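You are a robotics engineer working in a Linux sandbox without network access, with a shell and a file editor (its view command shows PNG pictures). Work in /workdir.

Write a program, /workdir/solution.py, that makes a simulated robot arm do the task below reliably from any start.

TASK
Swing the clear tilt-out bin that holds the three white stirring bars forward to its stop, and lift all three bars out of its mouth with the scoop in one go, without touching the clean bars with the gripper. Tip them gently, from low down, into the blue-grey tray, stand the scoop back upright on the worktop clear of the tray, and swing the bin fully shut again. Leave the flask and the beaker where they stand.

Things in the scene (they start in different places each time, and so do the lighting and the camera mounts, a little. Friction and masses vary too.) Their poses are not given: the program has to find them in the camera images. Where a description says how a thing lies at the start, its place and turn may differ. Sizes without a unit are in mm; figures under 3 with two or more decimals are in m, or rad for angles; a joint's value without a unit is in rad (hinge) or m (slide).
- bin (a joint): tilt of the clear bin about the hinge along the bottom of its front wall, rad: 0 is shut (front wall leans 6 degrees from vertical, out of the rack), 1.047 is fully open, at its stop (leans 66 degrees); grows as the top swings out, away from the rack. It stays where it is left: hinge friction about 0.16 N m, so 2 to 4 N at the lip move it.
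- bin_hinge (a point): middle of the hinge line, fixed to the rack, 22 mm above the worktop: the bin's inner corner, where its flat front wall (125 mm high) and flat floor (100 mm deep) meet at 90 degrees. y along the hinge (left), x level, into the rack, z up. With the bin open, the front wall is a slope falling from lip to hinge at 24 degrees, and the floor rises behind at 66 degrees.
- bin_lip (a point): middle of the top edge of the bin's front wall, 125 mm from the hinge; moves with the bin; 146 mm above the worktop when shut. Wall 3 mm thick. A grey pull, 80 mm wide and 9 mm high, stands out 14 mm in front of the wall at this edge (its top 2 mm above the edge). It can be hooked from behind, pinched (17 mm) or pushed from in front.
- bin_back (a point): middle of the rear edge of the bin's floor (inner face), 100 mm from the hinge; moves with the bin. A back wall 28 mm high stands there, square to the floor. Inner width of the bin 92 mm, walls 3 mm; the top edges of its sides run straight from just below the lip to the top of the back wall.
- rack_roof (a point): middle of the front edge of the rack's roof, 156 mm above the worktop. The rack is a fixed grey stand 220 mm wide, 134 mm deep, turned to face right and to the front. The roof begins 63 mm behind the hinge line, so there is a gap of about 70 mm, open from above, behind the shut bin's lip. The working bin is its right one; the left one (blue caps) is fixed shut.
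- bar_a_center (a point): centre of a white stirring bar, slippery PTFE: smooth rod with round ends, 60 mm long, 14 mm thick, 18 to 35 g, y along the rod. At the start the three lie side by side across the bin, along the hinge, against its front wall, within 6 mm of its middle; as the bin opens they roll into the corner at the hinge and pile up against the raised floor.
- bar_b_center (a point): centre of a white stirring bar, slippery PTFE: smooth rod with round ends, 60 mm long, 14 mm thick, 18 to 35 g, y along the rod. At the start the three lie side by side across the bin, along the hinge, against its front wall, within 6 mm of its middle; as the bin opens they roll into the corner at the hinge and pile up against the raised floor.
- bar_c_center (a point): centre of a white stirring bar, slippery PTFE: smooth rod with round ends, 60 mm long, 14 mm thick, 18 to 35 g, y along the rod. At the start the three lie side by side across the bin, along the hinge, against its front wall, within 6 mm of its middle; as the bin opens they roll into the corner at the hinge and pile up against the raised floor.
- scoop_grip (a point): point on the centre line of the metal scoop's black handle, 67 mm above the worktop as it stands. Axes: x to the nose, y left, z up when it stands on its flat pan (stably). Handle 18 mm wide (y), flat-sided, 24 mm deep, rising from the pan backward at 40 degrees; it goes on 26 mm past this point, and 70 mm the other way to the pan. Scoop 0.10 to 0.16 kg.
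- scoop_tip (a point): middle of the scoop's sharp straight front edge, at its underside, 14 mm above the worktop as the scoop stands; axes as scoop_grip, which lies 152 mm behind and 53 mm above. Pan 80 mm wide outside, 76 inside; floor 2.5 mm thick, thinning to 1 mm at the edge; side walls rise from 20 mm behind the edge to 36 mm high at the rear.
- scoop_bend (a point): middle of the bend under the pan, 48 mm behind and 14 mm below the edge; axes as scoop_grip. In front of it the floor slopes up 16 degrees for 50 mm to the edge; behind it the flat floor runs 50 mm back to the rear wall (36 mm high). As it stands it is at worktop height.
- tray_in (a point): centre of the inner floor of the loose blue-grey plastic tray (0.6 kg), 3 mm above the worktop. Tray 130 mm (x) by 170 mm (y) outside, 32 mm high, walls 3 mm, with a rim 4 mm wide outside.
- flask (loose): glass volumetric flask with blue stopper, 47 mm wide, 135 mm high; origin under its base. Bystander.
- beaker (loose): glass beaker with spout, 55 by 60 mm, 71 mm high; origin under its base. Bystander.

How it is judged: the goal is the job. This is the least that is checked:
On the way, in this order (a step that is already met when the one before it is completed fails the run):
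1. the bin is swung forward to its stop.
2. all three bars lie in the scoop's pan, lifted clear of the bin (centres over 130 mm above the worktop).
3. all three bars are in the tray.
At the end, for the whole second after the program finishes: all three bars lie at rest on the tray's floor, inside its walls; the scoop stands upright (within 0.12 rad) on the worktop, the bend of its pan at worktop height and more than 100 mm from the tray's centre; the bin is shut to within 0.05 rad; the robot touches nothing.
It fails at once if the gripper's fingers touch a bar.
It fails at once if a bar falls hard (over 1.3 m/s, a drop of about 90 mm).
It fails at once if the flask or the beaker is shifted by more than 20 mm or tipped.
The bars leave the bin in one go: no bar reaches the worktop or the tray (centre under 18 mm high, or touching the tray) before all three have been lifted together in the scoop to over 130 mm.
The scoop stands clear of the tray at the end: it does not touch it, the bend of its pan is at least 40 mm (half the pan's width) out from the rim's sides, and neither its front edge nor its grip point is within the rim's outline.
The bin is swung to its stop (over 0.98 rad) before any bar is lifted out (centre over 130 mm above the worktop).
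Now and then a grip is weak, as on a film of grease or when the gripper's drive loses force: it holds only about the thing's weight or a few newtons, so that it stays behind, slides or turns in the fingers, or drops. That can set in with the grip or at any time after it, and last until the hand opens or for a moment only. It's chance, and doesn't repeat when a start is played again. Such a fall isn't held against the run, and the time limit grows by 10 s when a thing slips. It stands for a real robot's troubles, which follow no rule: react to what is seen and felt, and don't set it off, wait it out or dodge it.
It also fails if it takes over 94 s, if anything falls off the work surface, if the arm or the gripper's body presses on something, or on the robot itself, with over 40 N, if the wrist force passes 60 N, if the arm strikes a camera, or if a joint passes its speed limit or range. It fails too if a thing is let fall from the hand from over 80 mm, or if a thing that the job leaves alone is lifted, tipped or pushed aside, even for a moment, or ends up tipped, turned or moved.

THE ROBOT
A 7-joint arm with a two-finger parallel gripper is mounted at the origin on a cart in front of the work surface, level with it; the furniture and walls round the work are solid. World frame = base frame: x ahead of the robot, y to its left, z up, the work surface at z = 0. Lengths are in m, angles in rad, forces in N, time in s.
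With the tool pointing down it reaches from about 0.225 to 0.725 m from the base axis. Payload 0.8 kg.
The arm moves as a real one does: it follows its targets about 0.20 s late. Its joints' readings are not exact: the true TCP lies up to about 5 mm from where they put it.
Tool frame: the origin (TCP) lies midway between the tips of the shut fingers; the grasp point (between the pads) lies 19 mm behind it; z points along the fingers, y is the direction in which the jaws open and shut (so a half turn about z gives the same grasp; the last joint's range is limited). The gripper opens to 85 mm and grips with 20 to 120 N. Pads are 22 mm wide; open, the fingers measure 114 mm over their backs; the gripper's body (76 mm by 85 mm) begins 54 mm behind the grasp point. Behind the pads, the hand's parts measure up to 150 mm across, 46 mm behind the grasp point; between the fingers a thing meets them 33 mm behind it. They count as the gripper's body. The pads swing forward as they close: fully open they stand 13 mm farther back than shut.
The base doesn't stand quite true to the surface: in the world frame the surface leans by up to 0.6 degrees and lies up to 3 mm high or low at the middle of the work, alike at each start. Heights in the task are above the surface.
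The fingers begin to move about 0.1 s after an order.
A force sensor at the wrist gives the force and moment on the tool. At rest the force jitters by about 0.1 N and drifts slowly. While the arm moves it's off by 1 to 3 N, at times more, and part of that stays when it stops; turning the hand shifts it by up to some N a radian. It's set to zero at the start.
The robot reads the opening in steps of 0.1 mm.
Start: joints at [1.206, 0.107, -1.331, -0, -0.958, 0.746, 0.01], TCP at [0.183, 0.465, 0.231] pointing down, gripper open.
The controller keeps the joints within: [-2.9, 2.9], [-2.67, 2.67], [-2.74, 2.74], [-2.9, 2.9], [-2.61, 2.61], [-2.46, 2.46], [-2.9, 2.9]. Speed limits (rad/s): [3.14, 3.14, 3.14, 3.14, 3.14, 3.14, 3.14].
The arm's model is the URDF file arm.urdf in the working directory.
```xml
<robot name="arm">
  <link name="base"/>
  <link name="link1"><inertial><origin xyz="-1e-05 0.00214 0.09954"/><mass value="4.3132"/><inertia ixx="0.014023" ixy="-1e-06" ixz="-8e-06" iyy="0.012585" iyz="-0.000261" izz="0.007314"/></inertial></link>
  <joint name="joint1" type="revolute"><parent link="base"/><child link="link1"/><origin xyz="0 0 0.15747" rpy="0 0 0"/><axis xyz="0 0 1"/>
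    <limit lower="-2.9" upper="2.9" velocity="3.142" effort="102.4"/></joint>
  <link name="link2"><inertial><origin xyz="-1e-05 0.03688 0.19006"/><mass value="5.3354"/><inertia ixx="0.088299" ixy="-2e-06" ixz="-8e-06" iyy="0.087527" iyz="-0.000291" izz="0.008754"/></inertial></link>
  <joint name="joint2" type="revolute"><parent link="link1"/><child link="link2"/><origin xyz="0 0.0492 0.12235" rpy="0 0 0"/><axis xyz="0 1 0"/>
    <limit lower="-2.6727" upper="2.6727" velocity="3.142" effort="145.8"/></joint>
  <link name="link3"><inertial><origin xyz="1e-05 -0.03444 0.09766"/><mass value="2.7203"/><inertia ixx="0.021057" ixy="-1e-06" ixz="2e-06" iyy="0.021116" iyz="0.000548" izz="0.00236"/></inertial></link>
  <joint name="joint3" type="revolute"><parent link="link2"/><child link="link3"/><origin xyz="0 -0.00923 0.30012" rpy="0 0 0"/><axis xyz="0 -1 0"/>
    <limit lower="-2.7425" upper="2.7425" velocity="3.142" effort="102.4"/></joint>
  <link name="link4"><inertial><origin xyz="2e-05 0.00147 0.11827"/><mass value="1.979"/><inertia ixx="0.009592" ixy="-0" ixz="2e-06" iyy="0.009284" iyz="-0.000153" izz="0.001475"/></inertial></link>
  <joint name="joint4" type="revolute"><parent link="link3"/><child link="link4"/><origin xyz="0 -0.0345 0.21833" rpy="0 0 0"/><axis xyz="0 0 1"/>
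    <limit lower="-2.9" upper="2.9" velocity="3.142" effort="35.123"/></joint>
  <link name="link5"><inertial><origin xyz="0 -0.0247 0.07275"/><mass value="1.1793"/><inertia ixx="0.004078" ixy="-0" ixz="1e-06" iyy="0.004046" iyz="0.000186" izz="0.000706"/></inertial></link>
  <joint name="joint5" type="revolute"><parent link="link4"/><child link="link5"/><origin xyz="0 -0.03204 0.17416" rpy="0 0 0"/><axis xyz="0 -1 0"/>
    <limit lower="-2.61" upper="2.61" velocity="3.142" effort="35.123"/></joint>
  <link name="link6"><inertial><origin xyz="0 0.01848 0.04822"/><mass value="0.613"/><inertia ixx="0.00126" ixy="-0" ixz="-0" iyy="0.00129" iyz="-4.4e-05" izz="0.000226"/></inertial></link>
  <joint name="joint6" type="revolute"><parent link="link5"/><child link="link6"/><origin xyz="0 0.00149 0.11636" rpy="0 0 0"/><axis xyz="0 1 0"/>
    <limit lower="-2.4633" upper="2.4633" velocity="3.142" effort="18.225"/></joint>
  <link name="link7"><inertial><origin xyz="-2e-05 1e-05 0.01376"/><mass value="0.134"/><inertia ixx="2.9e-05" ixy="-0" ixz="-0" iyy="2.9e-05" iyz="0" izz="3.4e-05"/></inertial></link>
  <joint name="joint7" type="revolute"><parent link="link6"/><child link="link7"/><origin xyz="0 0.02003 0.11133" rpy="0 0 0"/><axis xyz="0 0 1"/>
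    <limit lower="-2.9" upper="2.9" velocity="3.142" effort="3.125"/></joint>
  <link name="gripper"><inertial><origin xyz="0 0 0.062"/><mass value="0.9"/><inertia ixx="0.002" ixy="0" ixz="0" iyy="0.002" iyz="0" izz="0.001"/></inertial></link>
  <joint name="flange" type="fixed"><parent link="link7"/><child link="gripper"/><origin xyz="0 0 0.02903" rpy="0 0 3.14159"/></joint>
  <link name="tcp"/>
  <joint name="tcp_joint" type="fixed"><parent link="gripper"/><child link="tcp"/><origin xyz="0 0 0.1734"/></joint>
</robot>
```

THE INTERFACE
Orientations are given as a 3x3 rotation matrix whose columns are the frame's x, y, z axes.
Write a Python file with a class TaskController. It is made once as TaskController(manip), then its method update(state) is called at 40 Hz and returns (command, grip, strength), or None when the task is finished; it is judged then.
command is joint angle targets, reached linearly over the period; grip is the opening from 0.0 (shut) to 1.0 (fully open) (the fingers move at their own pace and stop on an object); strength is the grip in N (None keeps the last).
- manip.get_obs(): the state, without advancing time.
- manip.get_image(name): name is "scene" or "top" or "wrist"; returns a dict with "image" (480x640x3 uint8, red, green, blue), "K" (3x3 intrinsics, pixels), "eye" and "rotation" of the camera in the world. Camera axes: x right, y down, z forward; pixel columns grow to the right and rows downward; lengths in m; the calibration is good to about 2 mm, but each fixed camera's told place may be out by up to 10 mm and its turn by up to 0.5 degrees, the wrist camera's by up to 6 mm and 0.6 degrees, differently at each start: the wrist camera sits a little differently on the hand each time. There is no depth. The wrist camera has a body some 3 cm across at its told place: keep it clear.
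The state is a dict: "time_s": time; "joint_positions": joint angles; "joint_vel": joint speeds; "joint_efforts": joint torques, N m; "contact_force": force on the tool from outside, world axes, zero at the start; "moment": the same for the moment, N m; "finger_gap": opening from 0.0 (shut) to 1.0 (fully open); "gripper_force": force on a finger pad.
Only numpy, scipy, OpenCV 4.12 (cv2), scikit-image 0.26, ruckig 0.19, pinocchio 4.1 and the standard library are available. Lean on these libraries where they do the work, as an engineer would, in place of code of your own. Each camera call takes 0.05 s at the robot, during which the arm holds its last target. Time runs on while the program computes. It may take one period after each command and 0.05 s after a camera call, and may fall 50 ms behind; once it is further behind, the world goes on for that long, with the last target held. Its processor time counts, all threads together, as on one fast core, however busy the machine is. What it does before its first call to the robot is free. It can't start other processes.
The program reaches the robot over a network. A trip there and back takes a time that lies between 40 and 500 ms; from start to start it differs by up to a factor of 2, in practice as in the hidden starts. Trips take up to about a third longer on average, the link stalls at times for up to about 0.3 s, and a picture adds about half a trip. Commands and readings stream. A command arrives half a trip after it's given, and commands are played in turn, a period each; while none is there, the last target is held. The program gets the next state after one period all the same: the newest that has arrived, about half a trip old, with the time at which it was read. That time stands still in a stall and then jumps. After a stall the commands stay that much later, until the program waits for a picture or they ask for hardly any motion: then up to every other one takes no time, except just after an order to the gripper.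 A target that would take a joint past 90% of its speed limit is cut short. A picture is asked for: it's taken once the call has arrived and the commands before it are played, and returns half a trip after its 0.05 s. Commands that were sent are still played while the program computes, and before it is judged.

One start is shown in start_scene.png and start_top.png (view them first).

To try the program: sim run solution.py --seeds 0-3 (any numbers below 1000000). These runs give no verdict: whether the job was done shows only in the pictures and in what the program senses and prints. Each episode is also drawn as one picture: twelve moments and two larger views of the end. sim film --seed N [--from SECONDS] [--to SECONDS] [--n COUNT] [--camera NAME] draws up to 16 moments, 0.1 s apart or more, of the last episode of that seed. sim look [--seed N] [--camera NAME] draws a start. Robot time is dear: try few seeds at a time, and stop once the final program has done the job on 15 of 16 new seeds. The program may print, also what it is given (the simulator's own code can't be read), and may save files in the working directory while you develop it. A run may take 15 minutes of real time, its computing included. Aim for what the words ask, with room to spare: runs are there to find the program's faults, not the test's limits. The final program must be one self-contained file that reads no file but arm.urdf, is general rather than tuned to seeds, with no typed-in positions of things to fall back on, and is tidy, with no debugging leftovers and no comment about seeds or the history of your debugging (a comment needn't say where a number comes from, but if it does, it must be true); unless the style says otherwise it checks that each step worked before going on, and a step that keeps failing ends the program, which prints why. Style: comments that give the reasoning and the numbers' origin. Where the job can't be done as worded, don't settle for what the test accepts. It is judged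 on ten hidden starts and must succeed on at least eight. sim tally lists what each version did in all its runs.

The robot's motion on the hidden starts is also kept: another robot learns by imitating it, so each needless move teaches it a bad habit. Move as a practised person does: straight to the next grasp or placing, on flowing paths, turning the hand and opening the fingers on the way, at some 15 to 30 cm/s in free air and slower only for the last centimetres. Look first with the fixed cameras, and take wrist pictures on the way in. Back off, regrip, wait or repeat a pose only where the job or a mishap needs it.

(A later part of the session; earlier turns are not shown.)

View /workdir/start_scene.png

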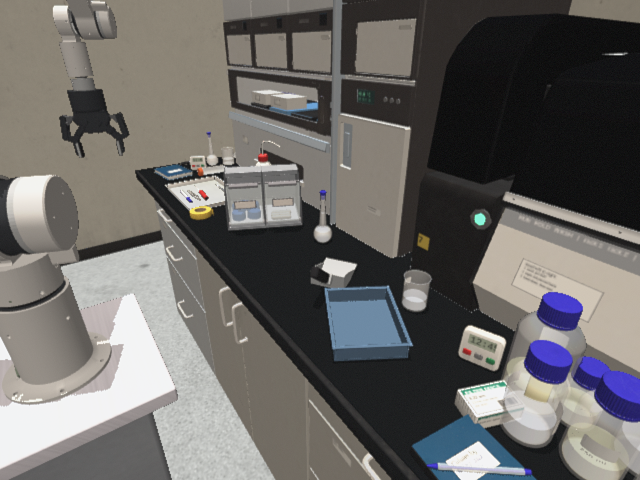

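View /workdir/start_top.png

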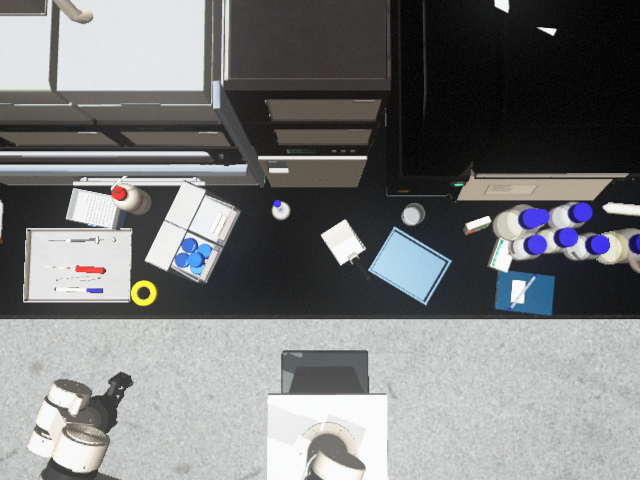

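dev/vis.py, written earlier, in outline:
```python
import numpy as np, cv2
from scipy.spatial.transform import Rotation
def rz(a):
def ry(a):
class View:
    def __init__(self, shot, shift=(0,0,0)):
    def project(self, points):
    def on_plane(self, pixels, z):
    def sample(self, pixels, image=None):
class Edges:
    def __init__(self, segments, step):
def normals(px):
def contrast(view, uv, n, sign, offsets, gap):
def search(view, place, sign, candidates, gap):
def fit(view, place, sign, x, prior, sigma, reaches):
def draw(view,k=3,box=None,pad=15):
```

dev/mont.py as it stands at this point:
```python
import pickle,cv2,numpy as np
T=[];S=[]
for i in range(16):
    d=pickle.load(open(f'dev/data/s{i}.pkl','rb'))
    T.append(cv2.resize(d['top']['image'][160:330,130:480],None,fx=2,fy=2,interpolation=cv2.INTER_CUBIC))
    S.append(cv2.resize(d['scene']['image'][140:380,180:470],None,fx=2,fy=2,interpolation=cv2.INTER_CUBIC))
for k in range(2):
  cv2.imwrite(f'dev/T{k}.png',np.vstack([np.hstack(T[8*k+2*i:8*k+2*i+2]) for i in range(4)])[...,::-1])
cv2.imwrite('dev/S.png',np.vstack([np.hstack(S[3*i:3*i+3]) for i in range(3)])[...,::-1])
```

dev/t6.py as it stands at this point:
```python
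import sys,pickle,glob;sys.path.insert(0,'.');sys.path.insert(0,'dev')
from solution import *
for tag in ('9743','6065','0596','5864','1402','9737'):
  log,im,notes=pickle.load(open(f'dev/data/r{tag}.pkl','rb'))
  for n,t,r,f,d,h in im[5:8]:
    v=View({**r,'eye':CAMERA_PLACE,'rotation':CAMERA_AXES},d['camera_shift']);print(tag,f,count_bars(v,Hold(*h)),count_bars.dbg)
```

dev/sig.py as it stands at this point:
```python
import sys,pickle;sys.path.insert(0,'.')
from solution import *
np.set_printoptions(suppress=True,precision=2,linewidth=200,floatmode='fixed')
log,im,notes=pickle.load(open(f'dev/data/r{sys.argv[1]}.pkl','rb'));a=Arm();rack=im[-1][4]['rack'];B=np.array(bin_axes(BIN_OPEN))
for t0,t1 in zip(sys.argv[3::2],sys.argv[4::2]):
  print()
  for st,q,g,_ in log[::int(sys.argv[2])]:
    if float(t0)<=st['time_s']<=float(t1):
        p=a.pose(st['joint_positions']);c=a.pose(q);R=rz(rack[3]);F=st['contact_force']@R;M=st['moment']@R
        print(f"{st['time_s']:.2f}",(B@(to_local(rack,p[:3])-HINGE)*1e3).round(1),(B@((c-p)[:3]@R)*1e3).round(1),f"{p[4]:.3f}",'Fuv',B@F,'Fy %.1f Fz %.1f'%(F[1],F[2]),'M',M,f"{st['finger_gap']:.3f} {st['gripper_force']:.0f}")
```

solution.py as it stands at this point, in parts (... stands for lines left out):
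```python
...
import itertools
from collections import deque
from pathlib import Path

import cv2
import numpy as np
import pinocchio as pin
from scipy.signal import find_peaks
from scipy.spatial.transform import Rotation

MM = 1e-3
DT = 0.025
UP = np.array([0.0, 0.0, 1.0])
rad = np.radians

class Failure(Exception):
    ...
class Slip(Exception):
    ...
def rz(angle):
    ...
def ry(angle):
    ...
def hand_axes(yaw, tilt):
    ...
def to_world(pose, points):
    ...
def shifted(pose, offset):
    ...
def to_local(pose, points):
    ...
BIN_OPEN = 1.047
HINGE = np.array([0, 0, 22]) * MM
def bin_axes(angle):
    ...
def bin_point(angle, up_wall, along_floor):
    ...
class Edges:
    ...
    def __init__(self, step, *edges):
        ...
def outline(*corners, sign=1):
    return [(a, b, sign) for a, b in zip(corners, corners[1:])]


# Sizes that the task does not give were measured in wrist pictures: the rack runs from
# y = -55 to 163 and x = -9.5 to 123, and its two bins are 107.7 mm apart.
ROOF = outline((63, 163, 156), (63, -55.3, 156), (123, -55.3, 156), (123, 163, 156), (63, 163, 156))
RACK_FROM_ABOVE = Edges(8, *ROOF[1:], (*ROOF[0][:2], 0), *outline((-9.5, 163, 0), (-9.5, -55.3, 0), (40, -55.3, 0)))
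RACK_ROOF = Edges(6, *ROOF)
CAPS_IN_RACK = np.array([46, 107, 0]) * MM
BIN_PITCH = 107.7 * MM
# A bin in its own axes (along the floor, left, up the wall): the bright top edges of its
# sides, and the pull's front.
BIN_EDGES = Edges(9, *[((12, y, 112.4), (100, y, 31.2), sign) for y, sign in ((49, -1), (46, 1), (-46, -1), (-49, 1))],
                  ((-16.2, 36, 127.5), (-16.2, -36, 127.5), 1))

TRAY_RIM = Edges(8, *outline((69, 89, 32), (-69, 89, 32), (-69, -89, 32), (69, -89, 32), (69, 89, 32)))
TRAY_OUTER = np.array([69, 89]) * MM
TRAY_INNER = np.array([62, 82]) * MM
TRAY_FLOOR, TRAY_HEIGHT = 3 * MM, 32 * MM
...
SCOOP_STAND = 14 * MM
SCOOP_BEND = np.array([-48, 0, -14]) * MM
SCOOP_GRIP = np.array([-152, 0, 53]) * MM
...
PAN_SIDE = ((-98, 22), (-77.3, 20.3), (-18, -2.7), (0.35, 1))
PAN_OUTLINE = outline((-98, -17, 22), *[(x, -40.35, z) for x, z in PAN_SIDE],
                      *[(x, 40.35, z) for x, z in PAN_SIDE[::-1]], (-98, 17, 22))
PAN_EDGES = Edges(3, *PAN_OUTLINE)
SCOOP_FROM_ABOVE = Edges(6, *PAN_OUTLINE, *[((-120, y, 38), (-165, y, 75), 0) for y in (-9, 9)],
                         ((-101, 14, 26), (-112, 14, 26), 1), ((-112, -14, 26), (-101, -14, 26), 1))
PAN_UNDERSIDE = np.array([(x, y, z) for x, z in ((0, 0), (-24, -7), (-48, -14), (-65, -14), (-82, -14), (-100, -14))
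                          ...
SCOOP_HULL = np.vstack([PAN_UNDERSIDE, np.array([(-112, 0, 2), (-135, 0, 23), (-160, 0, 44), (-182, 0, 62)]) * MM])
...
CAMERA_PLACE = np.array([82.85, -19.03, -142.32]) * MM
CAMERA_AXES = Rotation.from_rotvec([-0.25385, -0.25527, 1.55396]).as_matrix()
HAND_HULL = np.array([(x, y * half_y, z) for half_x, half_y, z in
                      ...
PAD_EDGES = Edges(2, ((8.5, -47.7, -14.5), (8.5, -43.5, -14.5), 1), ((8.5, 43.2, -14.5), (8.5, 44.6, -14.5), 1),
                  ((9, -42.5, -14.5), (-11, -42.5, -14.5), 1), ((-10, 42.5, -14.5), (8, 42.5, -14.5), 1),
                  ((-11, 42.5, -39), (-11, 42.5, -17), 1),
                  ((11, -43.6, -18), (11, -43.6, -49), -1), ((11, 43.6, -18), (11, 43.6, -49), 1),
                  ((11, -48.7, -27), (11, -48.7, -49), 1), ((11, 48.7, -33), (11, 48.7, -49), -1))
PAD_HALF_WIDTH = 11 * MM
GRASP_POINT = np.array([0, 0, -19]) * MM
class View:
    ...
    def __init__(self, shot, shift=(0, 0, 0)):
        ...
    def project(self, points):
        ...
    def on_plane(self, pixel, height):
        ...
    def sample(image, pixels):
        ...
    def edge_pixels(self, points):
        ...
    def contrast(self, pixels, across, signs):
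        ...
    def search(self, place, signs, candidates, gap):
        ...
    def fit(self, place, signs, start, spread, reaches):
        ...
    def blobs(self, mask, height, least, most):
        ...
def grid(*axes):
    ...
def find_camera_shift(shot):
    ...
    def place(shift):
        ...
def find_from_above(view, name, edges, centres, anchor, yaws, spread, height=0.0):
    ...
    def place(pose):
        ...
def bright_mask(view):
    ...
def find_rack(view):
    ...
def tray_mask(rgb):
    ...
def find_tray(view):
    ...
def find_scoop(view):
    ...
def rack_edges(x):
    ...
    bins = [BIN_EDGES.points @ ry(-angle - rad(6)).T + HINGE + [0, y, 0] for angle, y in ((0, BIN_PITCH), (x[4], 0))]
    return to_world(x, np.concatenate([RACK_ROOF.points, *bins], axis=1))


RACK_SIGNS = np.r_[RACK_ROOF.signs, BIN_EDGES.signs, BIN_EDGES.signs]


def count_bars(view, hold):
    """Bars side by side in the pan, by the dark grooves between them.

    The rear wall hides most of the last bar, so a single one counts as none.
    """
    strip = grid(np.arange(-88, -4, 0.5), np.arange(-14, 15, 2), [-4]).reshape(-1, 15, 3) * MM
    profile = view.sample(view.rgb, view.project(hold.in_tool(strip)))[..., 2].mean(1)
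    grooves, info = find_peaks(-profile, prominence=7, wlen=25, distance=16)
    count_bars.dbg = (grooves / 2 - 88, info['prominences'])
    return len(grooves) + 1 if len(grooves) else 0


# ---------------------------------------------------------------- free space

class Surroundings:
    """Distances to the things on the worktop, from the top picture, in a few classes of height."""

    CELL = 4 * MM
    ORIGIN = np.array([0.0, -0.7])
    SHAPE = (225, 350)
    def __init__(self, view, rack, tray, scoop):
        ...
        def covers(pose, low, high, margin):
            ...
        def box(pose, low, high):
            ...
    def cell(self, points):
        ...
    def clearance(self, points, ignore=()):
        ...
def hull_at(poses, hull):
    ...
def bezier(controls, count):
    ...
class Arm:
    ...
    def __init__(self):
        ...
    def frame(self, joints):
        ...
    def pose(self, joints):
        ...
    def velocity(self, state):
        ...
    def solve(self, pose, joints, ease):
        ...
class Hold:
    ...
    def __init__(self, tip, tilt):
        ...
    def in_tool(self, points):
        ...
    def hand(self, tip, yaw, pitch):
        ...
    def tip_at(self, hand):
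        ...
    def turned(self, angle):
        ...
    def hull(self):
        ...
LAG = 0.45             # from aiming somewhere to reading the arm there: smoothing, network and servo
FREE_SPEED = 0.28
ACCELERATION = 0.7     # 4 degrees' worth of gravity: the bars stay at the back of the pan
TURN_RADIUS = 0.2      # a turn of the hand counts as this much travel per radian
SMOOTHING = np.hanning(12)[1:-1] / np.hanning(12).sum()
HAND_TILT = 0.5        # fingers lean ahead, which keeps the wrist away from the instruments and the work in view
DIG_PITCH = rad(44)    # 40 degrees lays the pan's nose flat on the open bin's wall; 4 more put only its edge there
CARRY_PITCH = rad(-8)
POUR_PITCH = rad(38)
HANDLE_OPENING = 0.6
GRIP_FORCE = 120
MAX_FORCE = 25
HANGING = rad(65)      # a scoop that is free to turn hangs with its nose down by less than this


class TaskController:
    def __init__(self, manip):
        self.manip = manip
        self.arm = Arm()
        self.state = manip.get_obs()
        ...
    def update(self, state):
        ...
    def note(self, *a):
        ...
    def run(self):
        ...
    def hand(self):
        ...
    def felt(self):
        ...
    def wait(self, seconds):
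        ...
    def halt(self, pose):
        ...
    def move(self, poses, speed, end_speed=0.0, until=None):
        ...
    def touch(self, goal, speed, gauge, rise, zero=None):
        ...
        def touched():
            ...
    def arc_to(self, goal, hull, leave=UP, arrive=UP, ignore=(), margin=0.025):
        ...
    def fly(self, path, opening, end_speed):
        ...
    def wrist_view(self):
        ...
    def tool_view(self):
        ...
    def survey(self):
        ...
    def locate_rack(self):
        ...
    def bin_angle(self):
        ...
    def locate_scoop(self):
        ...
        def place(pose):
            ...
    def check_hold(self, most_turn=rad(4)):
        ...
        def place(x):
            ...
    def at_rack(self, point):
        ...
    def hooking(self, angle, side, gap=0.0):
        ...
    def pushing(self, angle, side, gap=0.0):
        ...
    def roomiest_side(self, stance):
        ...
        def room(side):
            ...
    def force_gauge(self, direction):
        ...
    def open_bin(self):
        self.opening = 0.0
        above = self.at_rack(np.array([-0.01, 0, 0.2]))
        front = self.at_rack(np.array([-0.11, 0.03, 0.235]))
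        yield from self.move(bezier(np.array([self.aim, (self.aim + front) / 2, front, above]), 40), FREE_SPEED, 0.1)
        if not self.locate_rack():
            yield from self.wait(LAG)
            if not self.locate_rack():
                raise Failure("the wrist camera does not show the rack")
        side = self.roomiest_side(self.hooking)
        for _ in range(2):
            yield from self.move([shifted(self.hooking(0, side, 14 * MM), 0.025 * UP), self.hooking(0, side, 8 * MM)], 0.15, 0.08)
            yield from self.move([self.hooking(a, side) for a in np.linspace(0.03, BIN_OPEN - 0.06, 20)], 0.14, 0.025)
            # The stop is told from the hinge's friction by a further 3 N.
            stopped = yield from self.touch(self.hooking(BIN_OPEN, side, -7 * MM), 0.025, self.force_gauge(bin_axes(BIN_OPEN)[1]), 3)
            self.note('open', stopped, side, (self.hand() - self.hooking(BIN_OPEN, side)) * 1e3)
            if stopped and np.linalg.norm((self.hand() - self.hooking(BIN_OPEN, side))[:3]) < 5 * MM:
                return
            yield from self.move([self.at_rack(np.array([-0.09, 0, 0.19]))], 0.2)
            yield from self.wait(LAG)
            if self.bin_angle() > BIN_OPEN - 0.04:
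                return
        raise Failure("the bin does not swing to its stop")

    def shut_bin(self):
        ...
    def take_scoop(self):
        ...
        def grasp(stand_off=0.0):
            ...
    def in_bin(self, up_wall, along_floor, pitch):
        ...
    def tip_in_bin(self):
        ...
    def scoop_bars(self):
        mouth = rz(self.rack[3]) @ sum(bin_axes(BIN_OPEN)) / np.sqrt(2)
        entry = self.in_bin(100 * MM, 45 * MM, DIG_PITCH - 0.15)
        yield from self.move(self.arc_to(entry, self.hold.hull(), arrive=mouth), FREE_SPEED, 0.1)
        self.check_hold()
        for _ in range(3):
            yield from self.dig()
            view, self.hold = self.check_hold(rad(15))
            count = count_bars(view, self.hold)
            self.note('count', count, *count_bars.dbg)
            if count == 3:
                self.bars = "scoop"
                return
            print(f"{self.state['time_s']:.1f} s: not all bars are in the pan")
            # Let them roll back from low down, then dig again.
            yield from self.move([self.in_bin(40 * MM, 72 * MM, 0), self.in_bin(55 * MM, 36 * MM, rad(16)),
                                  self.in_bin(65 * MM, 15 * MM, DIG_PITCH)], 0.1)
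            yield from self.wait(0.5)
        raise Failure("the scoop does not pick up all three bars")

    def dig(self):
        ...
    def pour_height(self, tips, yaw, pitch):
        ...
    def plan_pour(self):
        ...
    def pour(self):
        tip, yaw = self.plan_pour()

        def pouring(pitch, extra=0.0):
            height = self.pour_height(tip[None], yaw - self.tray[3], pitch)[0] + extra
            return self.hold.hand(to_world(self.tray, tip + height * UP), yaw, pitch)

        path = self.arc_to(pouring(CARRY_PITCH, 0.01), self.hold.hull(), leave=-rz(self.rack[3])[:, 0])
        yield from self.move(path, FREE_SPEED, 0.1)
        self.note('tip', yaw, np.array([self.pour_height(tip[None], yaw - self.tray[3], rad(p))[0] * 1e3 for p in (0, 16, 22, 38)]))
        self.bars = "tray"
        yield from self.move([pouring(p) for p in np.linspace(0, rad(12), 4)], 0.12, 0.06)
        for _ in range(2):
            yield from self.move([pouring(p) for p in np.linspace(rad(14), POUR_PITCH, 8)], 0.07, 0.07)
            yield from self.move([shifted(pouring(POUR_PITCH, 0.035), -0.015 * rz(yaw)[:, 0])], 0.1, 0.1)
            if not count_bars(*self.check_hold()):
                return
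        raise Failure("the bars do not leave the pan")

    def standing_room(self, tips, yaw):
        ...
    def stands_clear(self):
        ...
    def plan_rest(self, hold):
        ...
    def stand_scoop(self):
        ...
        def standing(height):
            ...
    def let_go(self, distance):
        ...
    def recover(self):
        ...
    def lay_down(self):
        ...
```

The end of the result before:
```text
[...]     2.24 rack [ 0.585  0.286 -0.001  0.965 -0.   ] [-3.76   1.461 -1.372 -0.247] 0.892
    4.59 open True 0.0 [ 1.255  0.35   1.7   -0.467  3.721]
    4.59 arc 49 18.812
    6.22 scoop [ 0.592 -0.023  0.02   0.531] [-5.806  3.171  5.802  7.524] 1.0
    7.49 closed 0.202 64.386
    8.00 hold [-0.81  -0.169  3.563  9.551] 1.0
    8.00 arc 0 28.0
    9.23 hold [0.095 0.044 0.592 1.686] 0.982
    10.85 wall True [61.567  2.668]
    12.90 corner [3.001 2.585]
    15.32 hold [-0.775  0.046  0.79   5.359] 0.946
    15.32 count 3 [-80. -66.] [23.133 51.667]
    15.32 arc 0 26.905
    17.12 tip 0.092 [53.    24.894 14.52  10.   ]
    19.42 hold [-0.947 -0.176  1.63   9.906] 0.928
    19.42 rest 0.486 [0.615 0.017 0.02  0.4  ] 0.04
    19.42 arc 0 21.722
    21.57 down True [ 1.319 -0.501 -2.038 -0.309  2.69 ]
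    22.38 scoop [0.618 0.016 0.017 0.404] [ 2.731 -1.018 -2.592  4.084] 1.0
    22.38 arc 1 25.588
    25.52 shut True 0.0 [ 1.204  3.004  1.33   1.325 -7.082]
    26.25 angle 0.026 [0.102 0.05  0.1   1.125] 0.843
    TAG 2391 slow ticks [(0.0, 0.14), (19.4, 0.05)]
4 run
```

```bash
cd /workdir; cat > dev/t6.py <<'E'
import sys,pickle,glob;sys.path.insert(0,'.');sys.path.insert(0,'dev')
from solution import *
from vis import mont
L=[];A=[];B=[]
for tag,ids in (('5294',(6,7,8,9)),('9737',(7,))):
  log,im,notes=pickle.load(open(f'dev/data/r{tag}.pkl','rb'))
  for n,t,r,f,d,h in [im[i] for i in ids]:
    v=View({**r,'eye':CAMERA_PLACE,'rotation':CAMERA_AXES},d['camera_shift']);c=v.project(Hold(*h).in_tool(np.array([-.05,0,0])))
    I=cv2.resize(cv2.getRectSubPix(r['image'],(180,220),tuple(c.tolist())),None,fx=2,fy=2);L.append(I)
    J=cv2.GaussianBlur(I.astype('float32'),(0,0),2);A.append(np.dstack([np.clip(128+12*((J[...,0]+J[...,1])/2-J[...,2]),0,255).astype('uint8')]*3));B.append(np.clip((I.astype(int)-170)*3,0,255).astype('uint8'))
mont(L+A+B,5,'dev/Z.png')
E
python3 dev/t6.py;  python3 dev/sig.py 2391 2 24.6 26.3
```

View /workdir/dev/Z.png

```text

24.60 [116.10  33.30] [-18.10  30.90] 0.500 Fuv [ 3.47 -1.21] Fy 0.7 Fz 0.3 M [0.05 0.75 0.03] -0.000 1
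24.65 [113.30  39.70] [-19.80  29.60] 0.500 Fuv [ 3.44 -0.34] Fy 0.6 Fz 1.1 M [0.03 0.71 0.00] -0.000 1
24.70 [110.10  45.90] [-21.00  28.00] 0.501 Fuv [ 3.93 -0.72] Fy 0.2 Fz 0.9 M [0.01 0.69 0.02] -0.000 1
24.74 [107.10  51.00] [-21.90  26.50] 0.501 Fuv [ 2.73 -0.37] Fy 0.4 Fz 0.8 M [0.01 0.68 0.00] -0.000 1
24.80 [102.70  57.80] [-20.10  22.10] 0.501 Fuv [2.74 0.13] Fy 0.1 Fz 1.2 M [-0.00  0.65 -0.00] -0.000 1
24.84 [99.30 62.40] [-18.30  18.90] 0.501 Fuv [ 2.44 -0.32] Fy 1.0 Fz 0.7 M [-0.05  0.62 -0.02] -0.000 1
24.90 [94.50 68.20] [-14.40  14.10] 0.501 Fuv [ 2.29 -0.61] Fy -0.8 Fz 0.4 M [-0.10  0.58 -0.07] 0.000 1
24.94 [91.30 71.70] [-12.10  11.50] 0.501 Fuv [ 0.84 -0.51] Fy -1.1 Fz -0.1 M [-0.11  0.56 -0.08] 0.000 1
25.00 [87.40 75.60] [-9.00  8.50] 0.501 Fuv [ 0.74 -0.68] Fy -0.8 Fz -0.3 M [-0.11  0.55 -0.06] 0.000 0
25.04 [85.20 77.60] [-7.60  7.50] 0.501 Fuv [ 1.72 -1.38] Fy 0.0 Fz -0.6 M [-0.10  0.54 -0.06] 0.000 0
25.09 [83.30 79.20] [-6.50  6.80] 0.500 Fuv [ 1.44 -0.84] Fy -0.4 Fz -0.2 M [-0.08  0.54 -0.05] 0.000 0
25.15 [81.50 80.60] [-5.50  6.40] 0.499 Fuv [ 1.27 -0.46] Fy -0.1 Fz 0.1 M [-0.09  0.53 -0.05] 0.000 0
25.20 [80.30 81.70] [-5.10  6.20] 0.499 Fuv [ 0.76 -0.77] Fy -0.5 Fz -0.4 M [-0.08  0.57 -0.06] 0.000 0
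25.24 [79.40 82.50] [-5.10  6.30] 0.499 Fuv [ 1.06 -0.51] Fy -0.8 Fz -0.0 M [-0.11  0.57 -0.07] 0.000 1
25.30 [78.30 83.50] [-4.80  6.30] 0.498 Fuv [ 0.58 -1.31] Fy -0.9 Fz -1.0 M [-0.11  0.60 -0.06] 0.000 1
25.34 [77.60 84.20] [-4.70  6.40] 0.498 Fuv [-0.30 -0.94] Fy -0.6 Fz -1.0 M [-0.12  0.61 -0.07] 0.000 1
25.40 [76.50 85.30] [-4.20  5.80] 0.498 Fuv [ 0.55 -1.15] Fy -1.0 Fz -0.8 M [-0.08  0.61 -0.04] 0.000 1
25.45 [76.00 85.80] [-3.80  5.50] 0.496 Fuv [ 2.44 -2.19] Fy -1.3 Fz -1.0 M [-0.20  0.97 -0.13] 0.000 1
25.50 [76.00 85.80] [-3.80  5.50] 0.494 Fuv [ 4.44 -2.18] Fy -0.8 Fz -0.2 M [-0.08  1.17 -0.04] 0.000 2
25.55 [75.90 85.80] [ 0.40 -0.40] 0.492 Fuv [ 6.99 -2.87] Fy -1.0 Fz 0.2 M [-0.14  1.56 -0.10] 0.000 3
25.59 [75.90 85.80] [ 0.80 -0.20] 0.490 Fuv [ 8.30 -2.59] Fy -1.0 Fz 1.0 M [-0.13  1.70 -0.08] 0.000 4
25.64 [75.90 85.90] [1.90 0.20] 0.489 Fuv [ 8.94 -3.00] Fy -0.7 Fz 0.9 M [-0.11  1.84 -0.05] 0.000 4
25.69 [75.90 85.80] [4.30 1.30] 0.489 Fuv [ 8.17 -2.52] Fy -0.7 Fz 1.0 M [-0.06  1.65 -0.05] 0.000 3
25.74 [75.90 85.80] [8.30 3.10] 0.489 Fuv [ 7.62 -2.20] Fy -0.3 Fz 1.1 M [-0.03  1.56 -0.02] 0.000 3
25.80 [76.00 85.80] [13.80  5.50] 0.490 Fuv [ 4.02 -2.59] Fy -0.5 Fz -0.7 M [-0.11  1.27 -0.07] 0.000 2
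25.85 [76.30 85.90] [20.70  8.60] 0.491 Fuv [ 0.12 -3.40] Fy -1.0 Fz -3.1 M [-0.14  0.91 -0.08] 0.000 1
25.90 [77.30 86.50] [27.60 11.40] 0.493 Fuv [-0.73 -1.94] Fy 0.2 Fz -2.1 M [-0.01  0.52 -0.01] 0.000 0
25.94 [79.40 88.40] [33.60 13.00] 0.495 Fuv [-0.36 -0.90] Fy 0.8 Fz -1.0 M [0.03 0.39 0.02] 0.000 0
25.99 [83.20 91.60] [36.60 12.80] 0.497 Fuv [-0.67 -0.33] Fy 0.4 Fz -0.6 M [0.01 0.35 0.00] 0.000 0
26.05 [89.40 94.70] [35.60 12.00] 0.499 Fuv [-0.87  0.29] Fy -0.1 Fz -0.1 M [-0.01  0.34 -0.01] 0.000 0
26.10 [96.20 96.90] [32.20 11.30] 0.499 Fuv [ 1.34 -0.31] Fy -1.5 Fz 0.3 M [0.01 0.40 0.00] 0.000 0
26.15 [103.30  99.70] [26.90  9.30] 0.499 Fuv [ 0.84 -0.51] Fy -0.5 Fz -0.1 M [0.02 0.41 0.02] 0.000 0
26.20 [109.90 103.30] [20.80  5.90] 0.501 Fuv [ 0.78 -0.53] Fy 0.1 Fz -0.2 M [ 0.00  0.39 -0.00] 0.000 0
26.25 [115.90 106.70] [14.80  2.50] 0.503 Fuv [ 1.22 -0.79] Fy -0.2 Fz -0.2 M [-0.01  0.39 -0.00] 0.000 0
```

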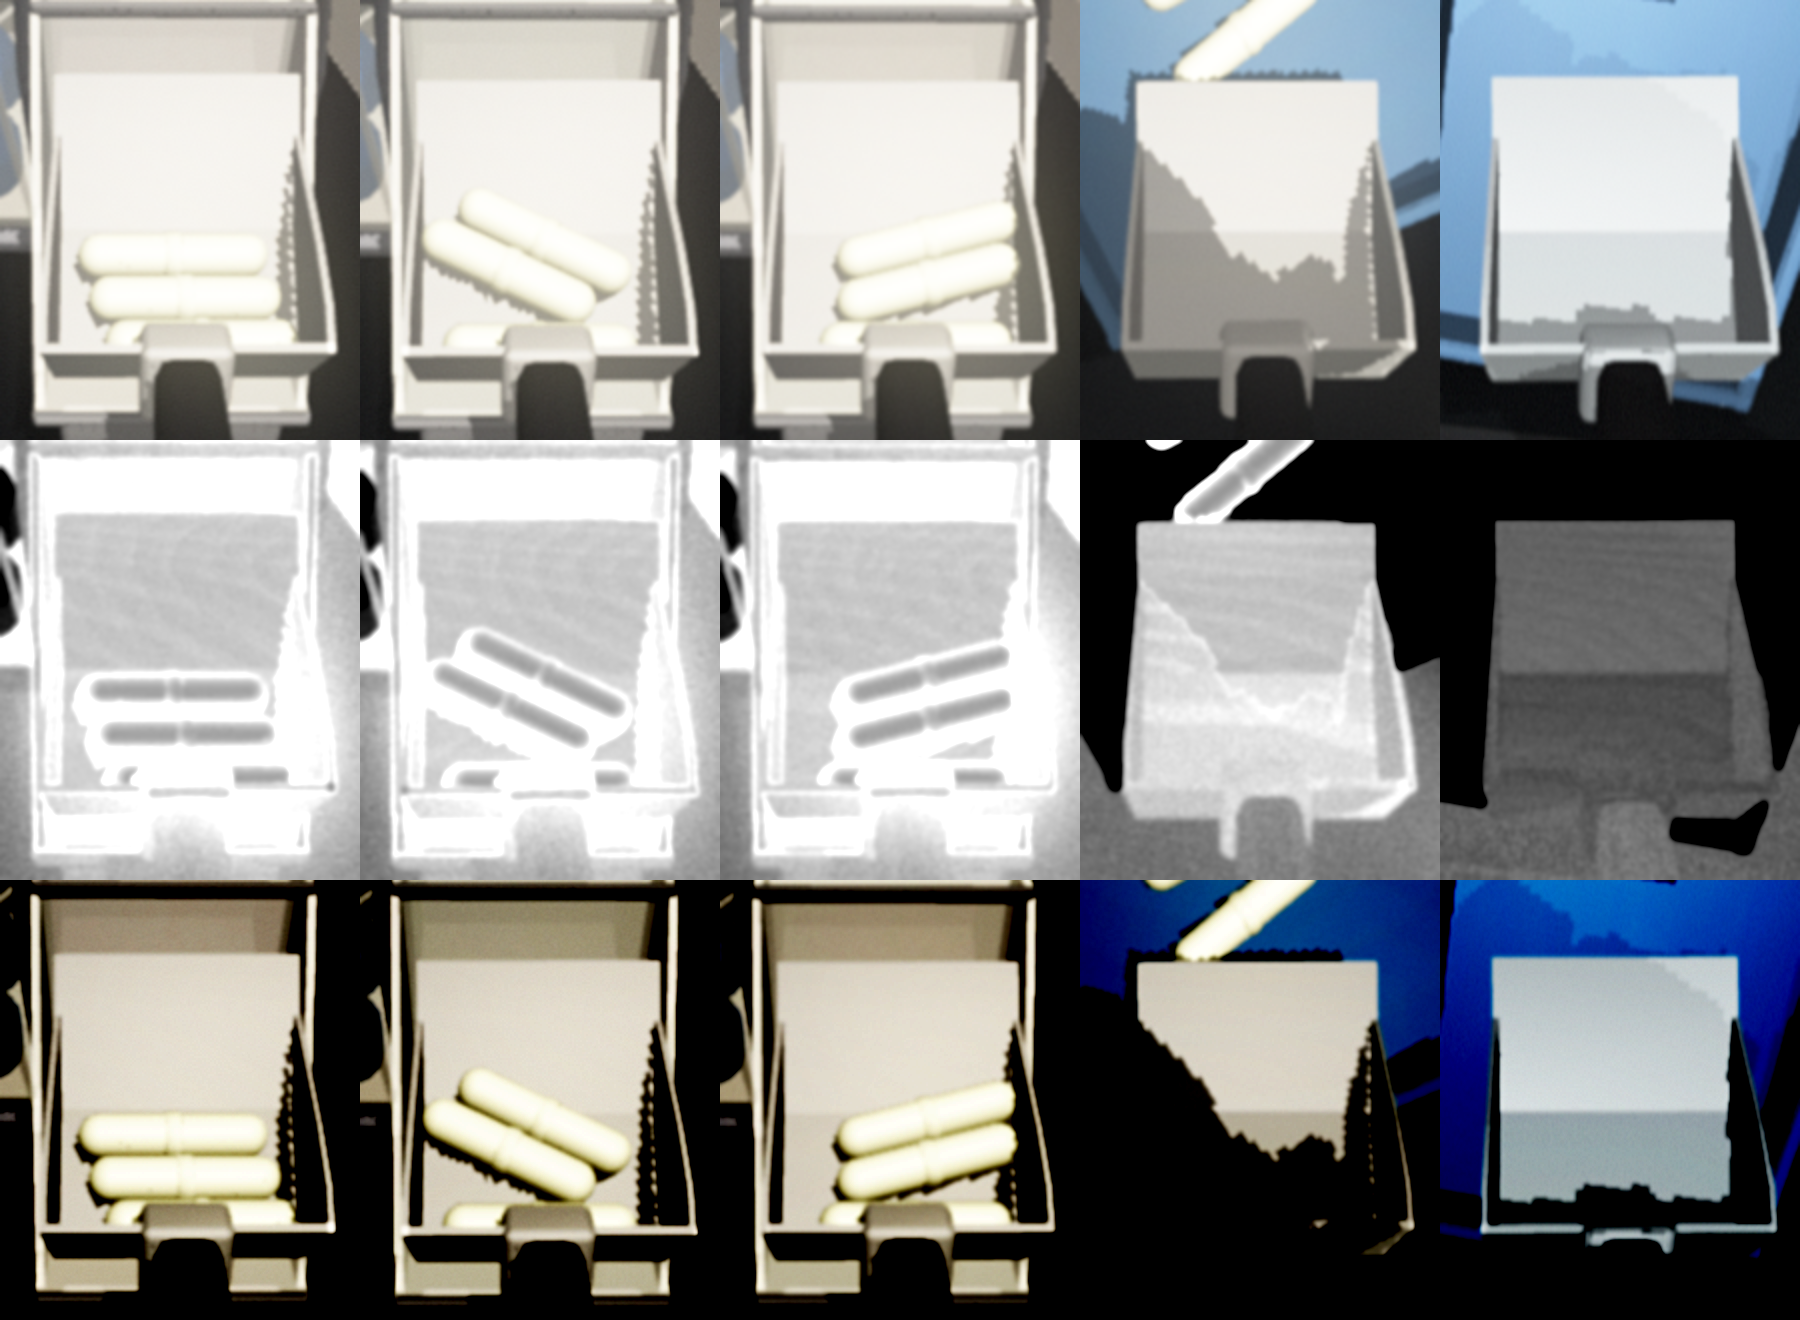

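```bash
cd /workdir; python3 - <<'E'
s=open('solution.py').read()
a=s.index("def count_bars");b=s.index("# ---------------------------------------------------------------- free space")
s=s[:a]+'''def groove_depth(view, hold):
    """Darkness, in grey levels, of the groove between the second and third bar from the pan's rear wall.

    Two bars reach 28 mm from that wall, and their one groove lies behind the part searched. Each
    line along the pan is judged alone, because the bars may lie askew.
    """
    lines = grid(np.arange(-14, 15, 2), np.arange(-88, -4, 0.5), [-4]).reshape(15, -1, 3) * MM
    blue = cv2.blur(view.sample(view.rgb, view.project(hold.in_tool(lines)))[..., 2], (3, 1))
    grooves = cv2.morphologyEx(blue, cv2.MORPH_BLACKHAT, np.ones((1, 17)))
    return np.median(grooves[:, lines[0, :, 0] > -73 * MM].max(1))


'''+s[b:]
s=s.replace("from scipy.signal import find_peaks\n","")
s=s.replace('''            count = count_bars(view, self.hold)
            self.note('count', count, *count_bars.dbg)
            if count == 3:''','''            self.note('groove', groove_depth(view, self.hold))
            if groove_depth(view, self.hold) > GROOVE:''')
s=s.replace('''        for _ in range(2):
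            yield from self.move([pouring(p) for p in np.linspace(rad(14), POUR_PITCH, 8)], 0.07, 0.07)
            yield from self.move([shifted(pouring(POUR_PITCH, 0.035), -0.015 * rz(yaw)[:, 0])], 0.1, 0.1)
            if not count_bars(*self.check_hold()):
''','''        for first, last in ((rad(14), POUR_PITCH), (POUR_PITCH, POUR_PITCH + rad(12))):
            yield from self.move([pouring(p) for p in np.linspace(first, last, 8)], 0.07, 0.07)
            yield from self.move([shifted(pouring(last, 0.035), -0.015 * rz(yaw)[:, 0])], 0.1, 0.1)
            if groove_depth(*self.check_hold()) < GROOVE:
''')
s=s.replace("MAX_FORCE = 25\n","MAX_FORCE = 25\nGROOVE = 22\n")
open('solution.py','w').write(s)
E
cat > dev/t6.py <<'E'
import sys,pickle,glob;sys.path.insert(0,'.');sys.path.insert(0,'dev')
from solution import *
from vis import mont
L=[]
for fn in sorted(glob.glob('dev/data/r*.pkl')):
  log,im,notes=pickle.load(open(fn,'rb'));o=[]
  for n,t,r,f,d,h in im[4:]:
    if h is None: continue
    v=View({**r,'eye':CAMERA_PLACE,'rotation':CAMERA_AXES},d['camera_shift']);o.append((round(t),int(groove_depth(v,Hold(*h)))))
  print(fn,o)
for tag in ('2391','5864'):
  log,im,notes=pickle.load(open(f'dev/data/r{tag}.pkl','rb'));n,t,r,f,d,h=im[-1];v=View(r,d['camera_shift'])
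  I=cv2.resize(v.rgb,None,fx=3,fy=3,interpolation=cv2.INTER_CUBIC)
  for p in v.project(rack_edges(np.r_[d['rack'],0])[0]): cv2.circle(I,tuple(((p+.5)*3).astype(int).tolist()),2,(255,0,0),-1)
  L.append(I[100:900,100:1600])
mont(L,1,'dev/Z.png')
E
python3 dev/t6.py
```

View /workdir/dev/Z.png

```text
dev/data/r0596.pkl [(8, 4), (10, 53), (16, 120), (21, 16), (24, 4), (28, 75)]
dev/data/r1402.pkl [(8, 4), (10, 16), (17, 162), (21, 4), (24, 4), (29, 8)]
dev/data/r2391.pkl [(8, 4), (9, 115), (15, 74), (19, 48)]
dev/data/r5294.pkl [(9, 3), (11, 3), (17, 79), (26, 89), (34, 89), (38, 3)]
dev/data/r5864.pkl [(9, 5), (11, 36), (17, 103), (20, 27)]
dev/data/r6065.pkl [(9, 3), (11, 4), (17, 72), (21, 10), (24, 4), (29, 17)]
dev/data/r9737.pkl [(8, 4), (10, 104), (16, 33), (20, 25), (23, 26)]
dev/data/r9743.pkl [(8, 4), (9, 6), (13, 4), (16, 72), (21, 12), (24, 4), (28, 10)]
```

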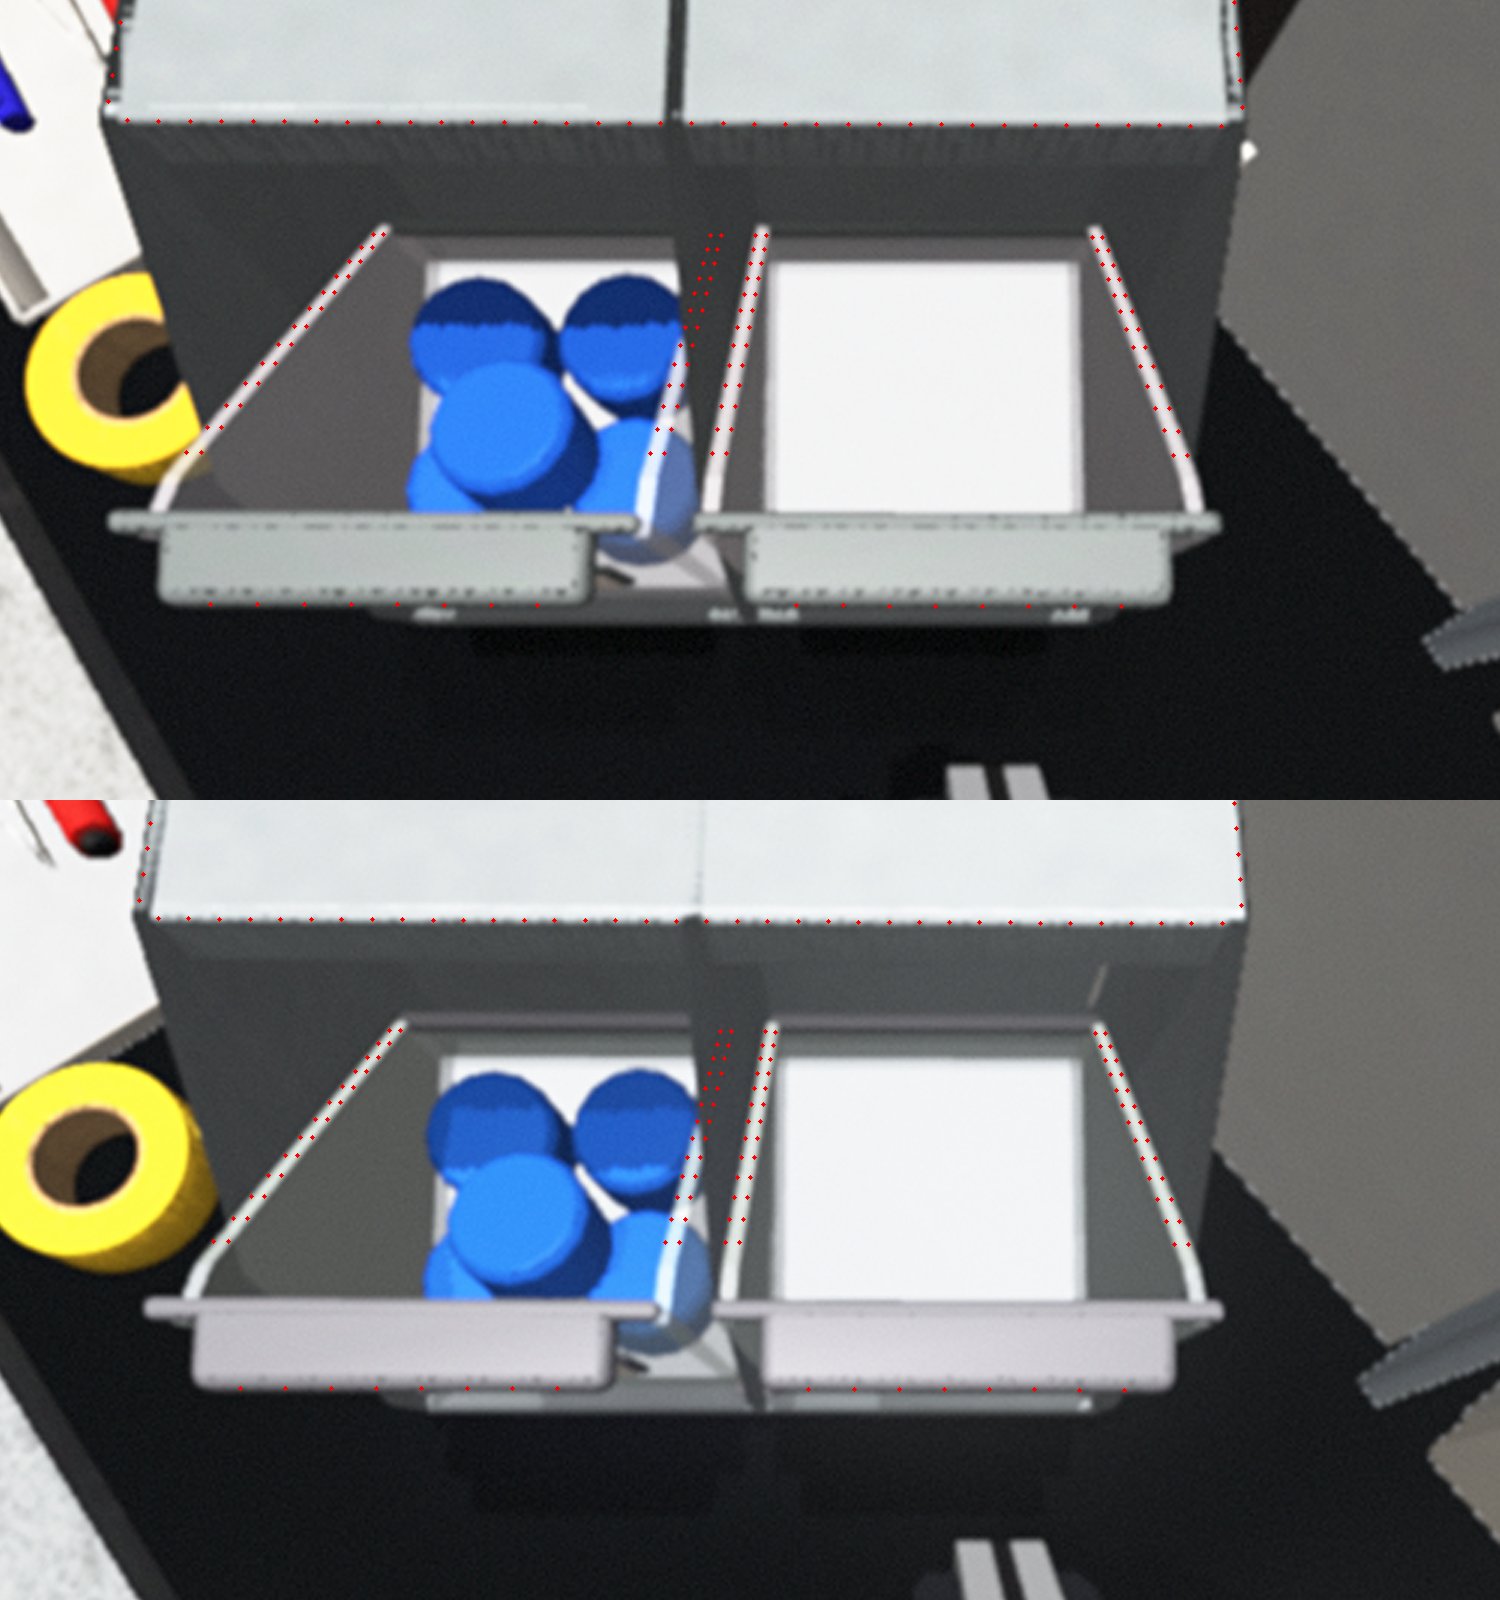

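```bash
cd /workdir; python3 - <<'E'
s=open('solution.py').read()
s=s.replace("((-16.2, 36, 127.5), (-16.2, -36, 127.5), 1))","*[((x, 36, z), (x, -36, z), 1) for x, z in ((-16.2, 127.5), (1, 126.5))])")
s=s.replace("sides, and the pull's front.","sides, the pull's front and the lip's back.")
open('solution.py','w').write(s)
E
cat > dev/t6.py <<'E'
import sys,pickle,glob;sys.path.insert(0,'.');sys.path.insert(0,'dev')
from solution import *
import solution
def g2(view,hold):
    lines = grid(np.arange(-14, 15, 2), np.arange(-88, -4, 0.5), [-4])[:,[1,0,2]].reshape(15, -1, 3) * MM
    c=cv2.blur(view.sample(view.rgb, view.project(hold.in_tool(lines))).astype('float32'),(3,1));o=[]
    for b in (c[...,2],c[...,2]-c[...,:2].mean(2)):
        o.append(int(np.median(cv2.morphologyEx(np.ascontiguousarray(b), cv2.MORPH_BLACKHAT, np.ones((1, 17)))[:, lines[0, :, 0] > -73 * MM].max(1))))
    return o
class C(TaskController):
    def __init__(s): pass
for fn in sorted(glob.glob('dev/data/r*.pkl')):
  log,im,notes=pickle.load(open(fn,'rb'));o=[]
  for n,t,r,f,d,h in im[4:]:
    if h is None: continue
    v=View({**r,'eye':CAMERA_PLACE,'rotation':CAMERA_AXES},d['camera_shift']);o.append((round(t),*g2(v,Hold(*h))))
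  c=C();c.rack=im[-1][4]['rack'];c.wrist_view=lambda:View(im[-1][2],d['camera_shift'])
  print(fn,o,round(c.bin_angle(),3))
E
python3 dev/t6.py
```

```text
dev/data/r0596.pkl [(8, 2, 1), (10, 1, 1), (16, 67, 13), (21, 3, 2), (24, 2, 0), (28, 6, 2)] -0.003
dev/data/r1402.pkl [(8, 2, 1), (10, 5, 2), (17, 68, 21), (21, 2, 2), (24, 1, 1), (29, 30, 5)] -0.004
dev/data/r2391.pkl [(8, 1, 1), (9, 2, 1), (15, 51, 7), (19, 4, 2)] -0.003
dev/data/r5294.pkl [(9, 1, 1), (11, 2, 2), (17, 49, 21), (26, 58, 20), (34, 44, 19), (38, 2, 2)] -0.004
dev/data/r5864.pkl [(9, 1, 1), (11, 1, 1), (17, 61, 12), (20, 2, 1)] -0.005
dev/data/r6065.pkl [(9, 1, 1), (11, 3, 1), (17, 87, 11), (21, 2, 1), (24, 1, 1), (29, 16, 2)] 0.001
dev/data/r9737.pkl [(8, 1, 1), (10, 2, 1), (16, 70, 7), (20, 1, 1), (23, 1, 1)] 0.92
dev/data/r9743.pkl [(8, 1, 1), (9, 3, 1), (13, 21, 3), (16, 61, 6), (21, 2, 1), (24, 1, 1), (28, 15, 1)] -0.003
```

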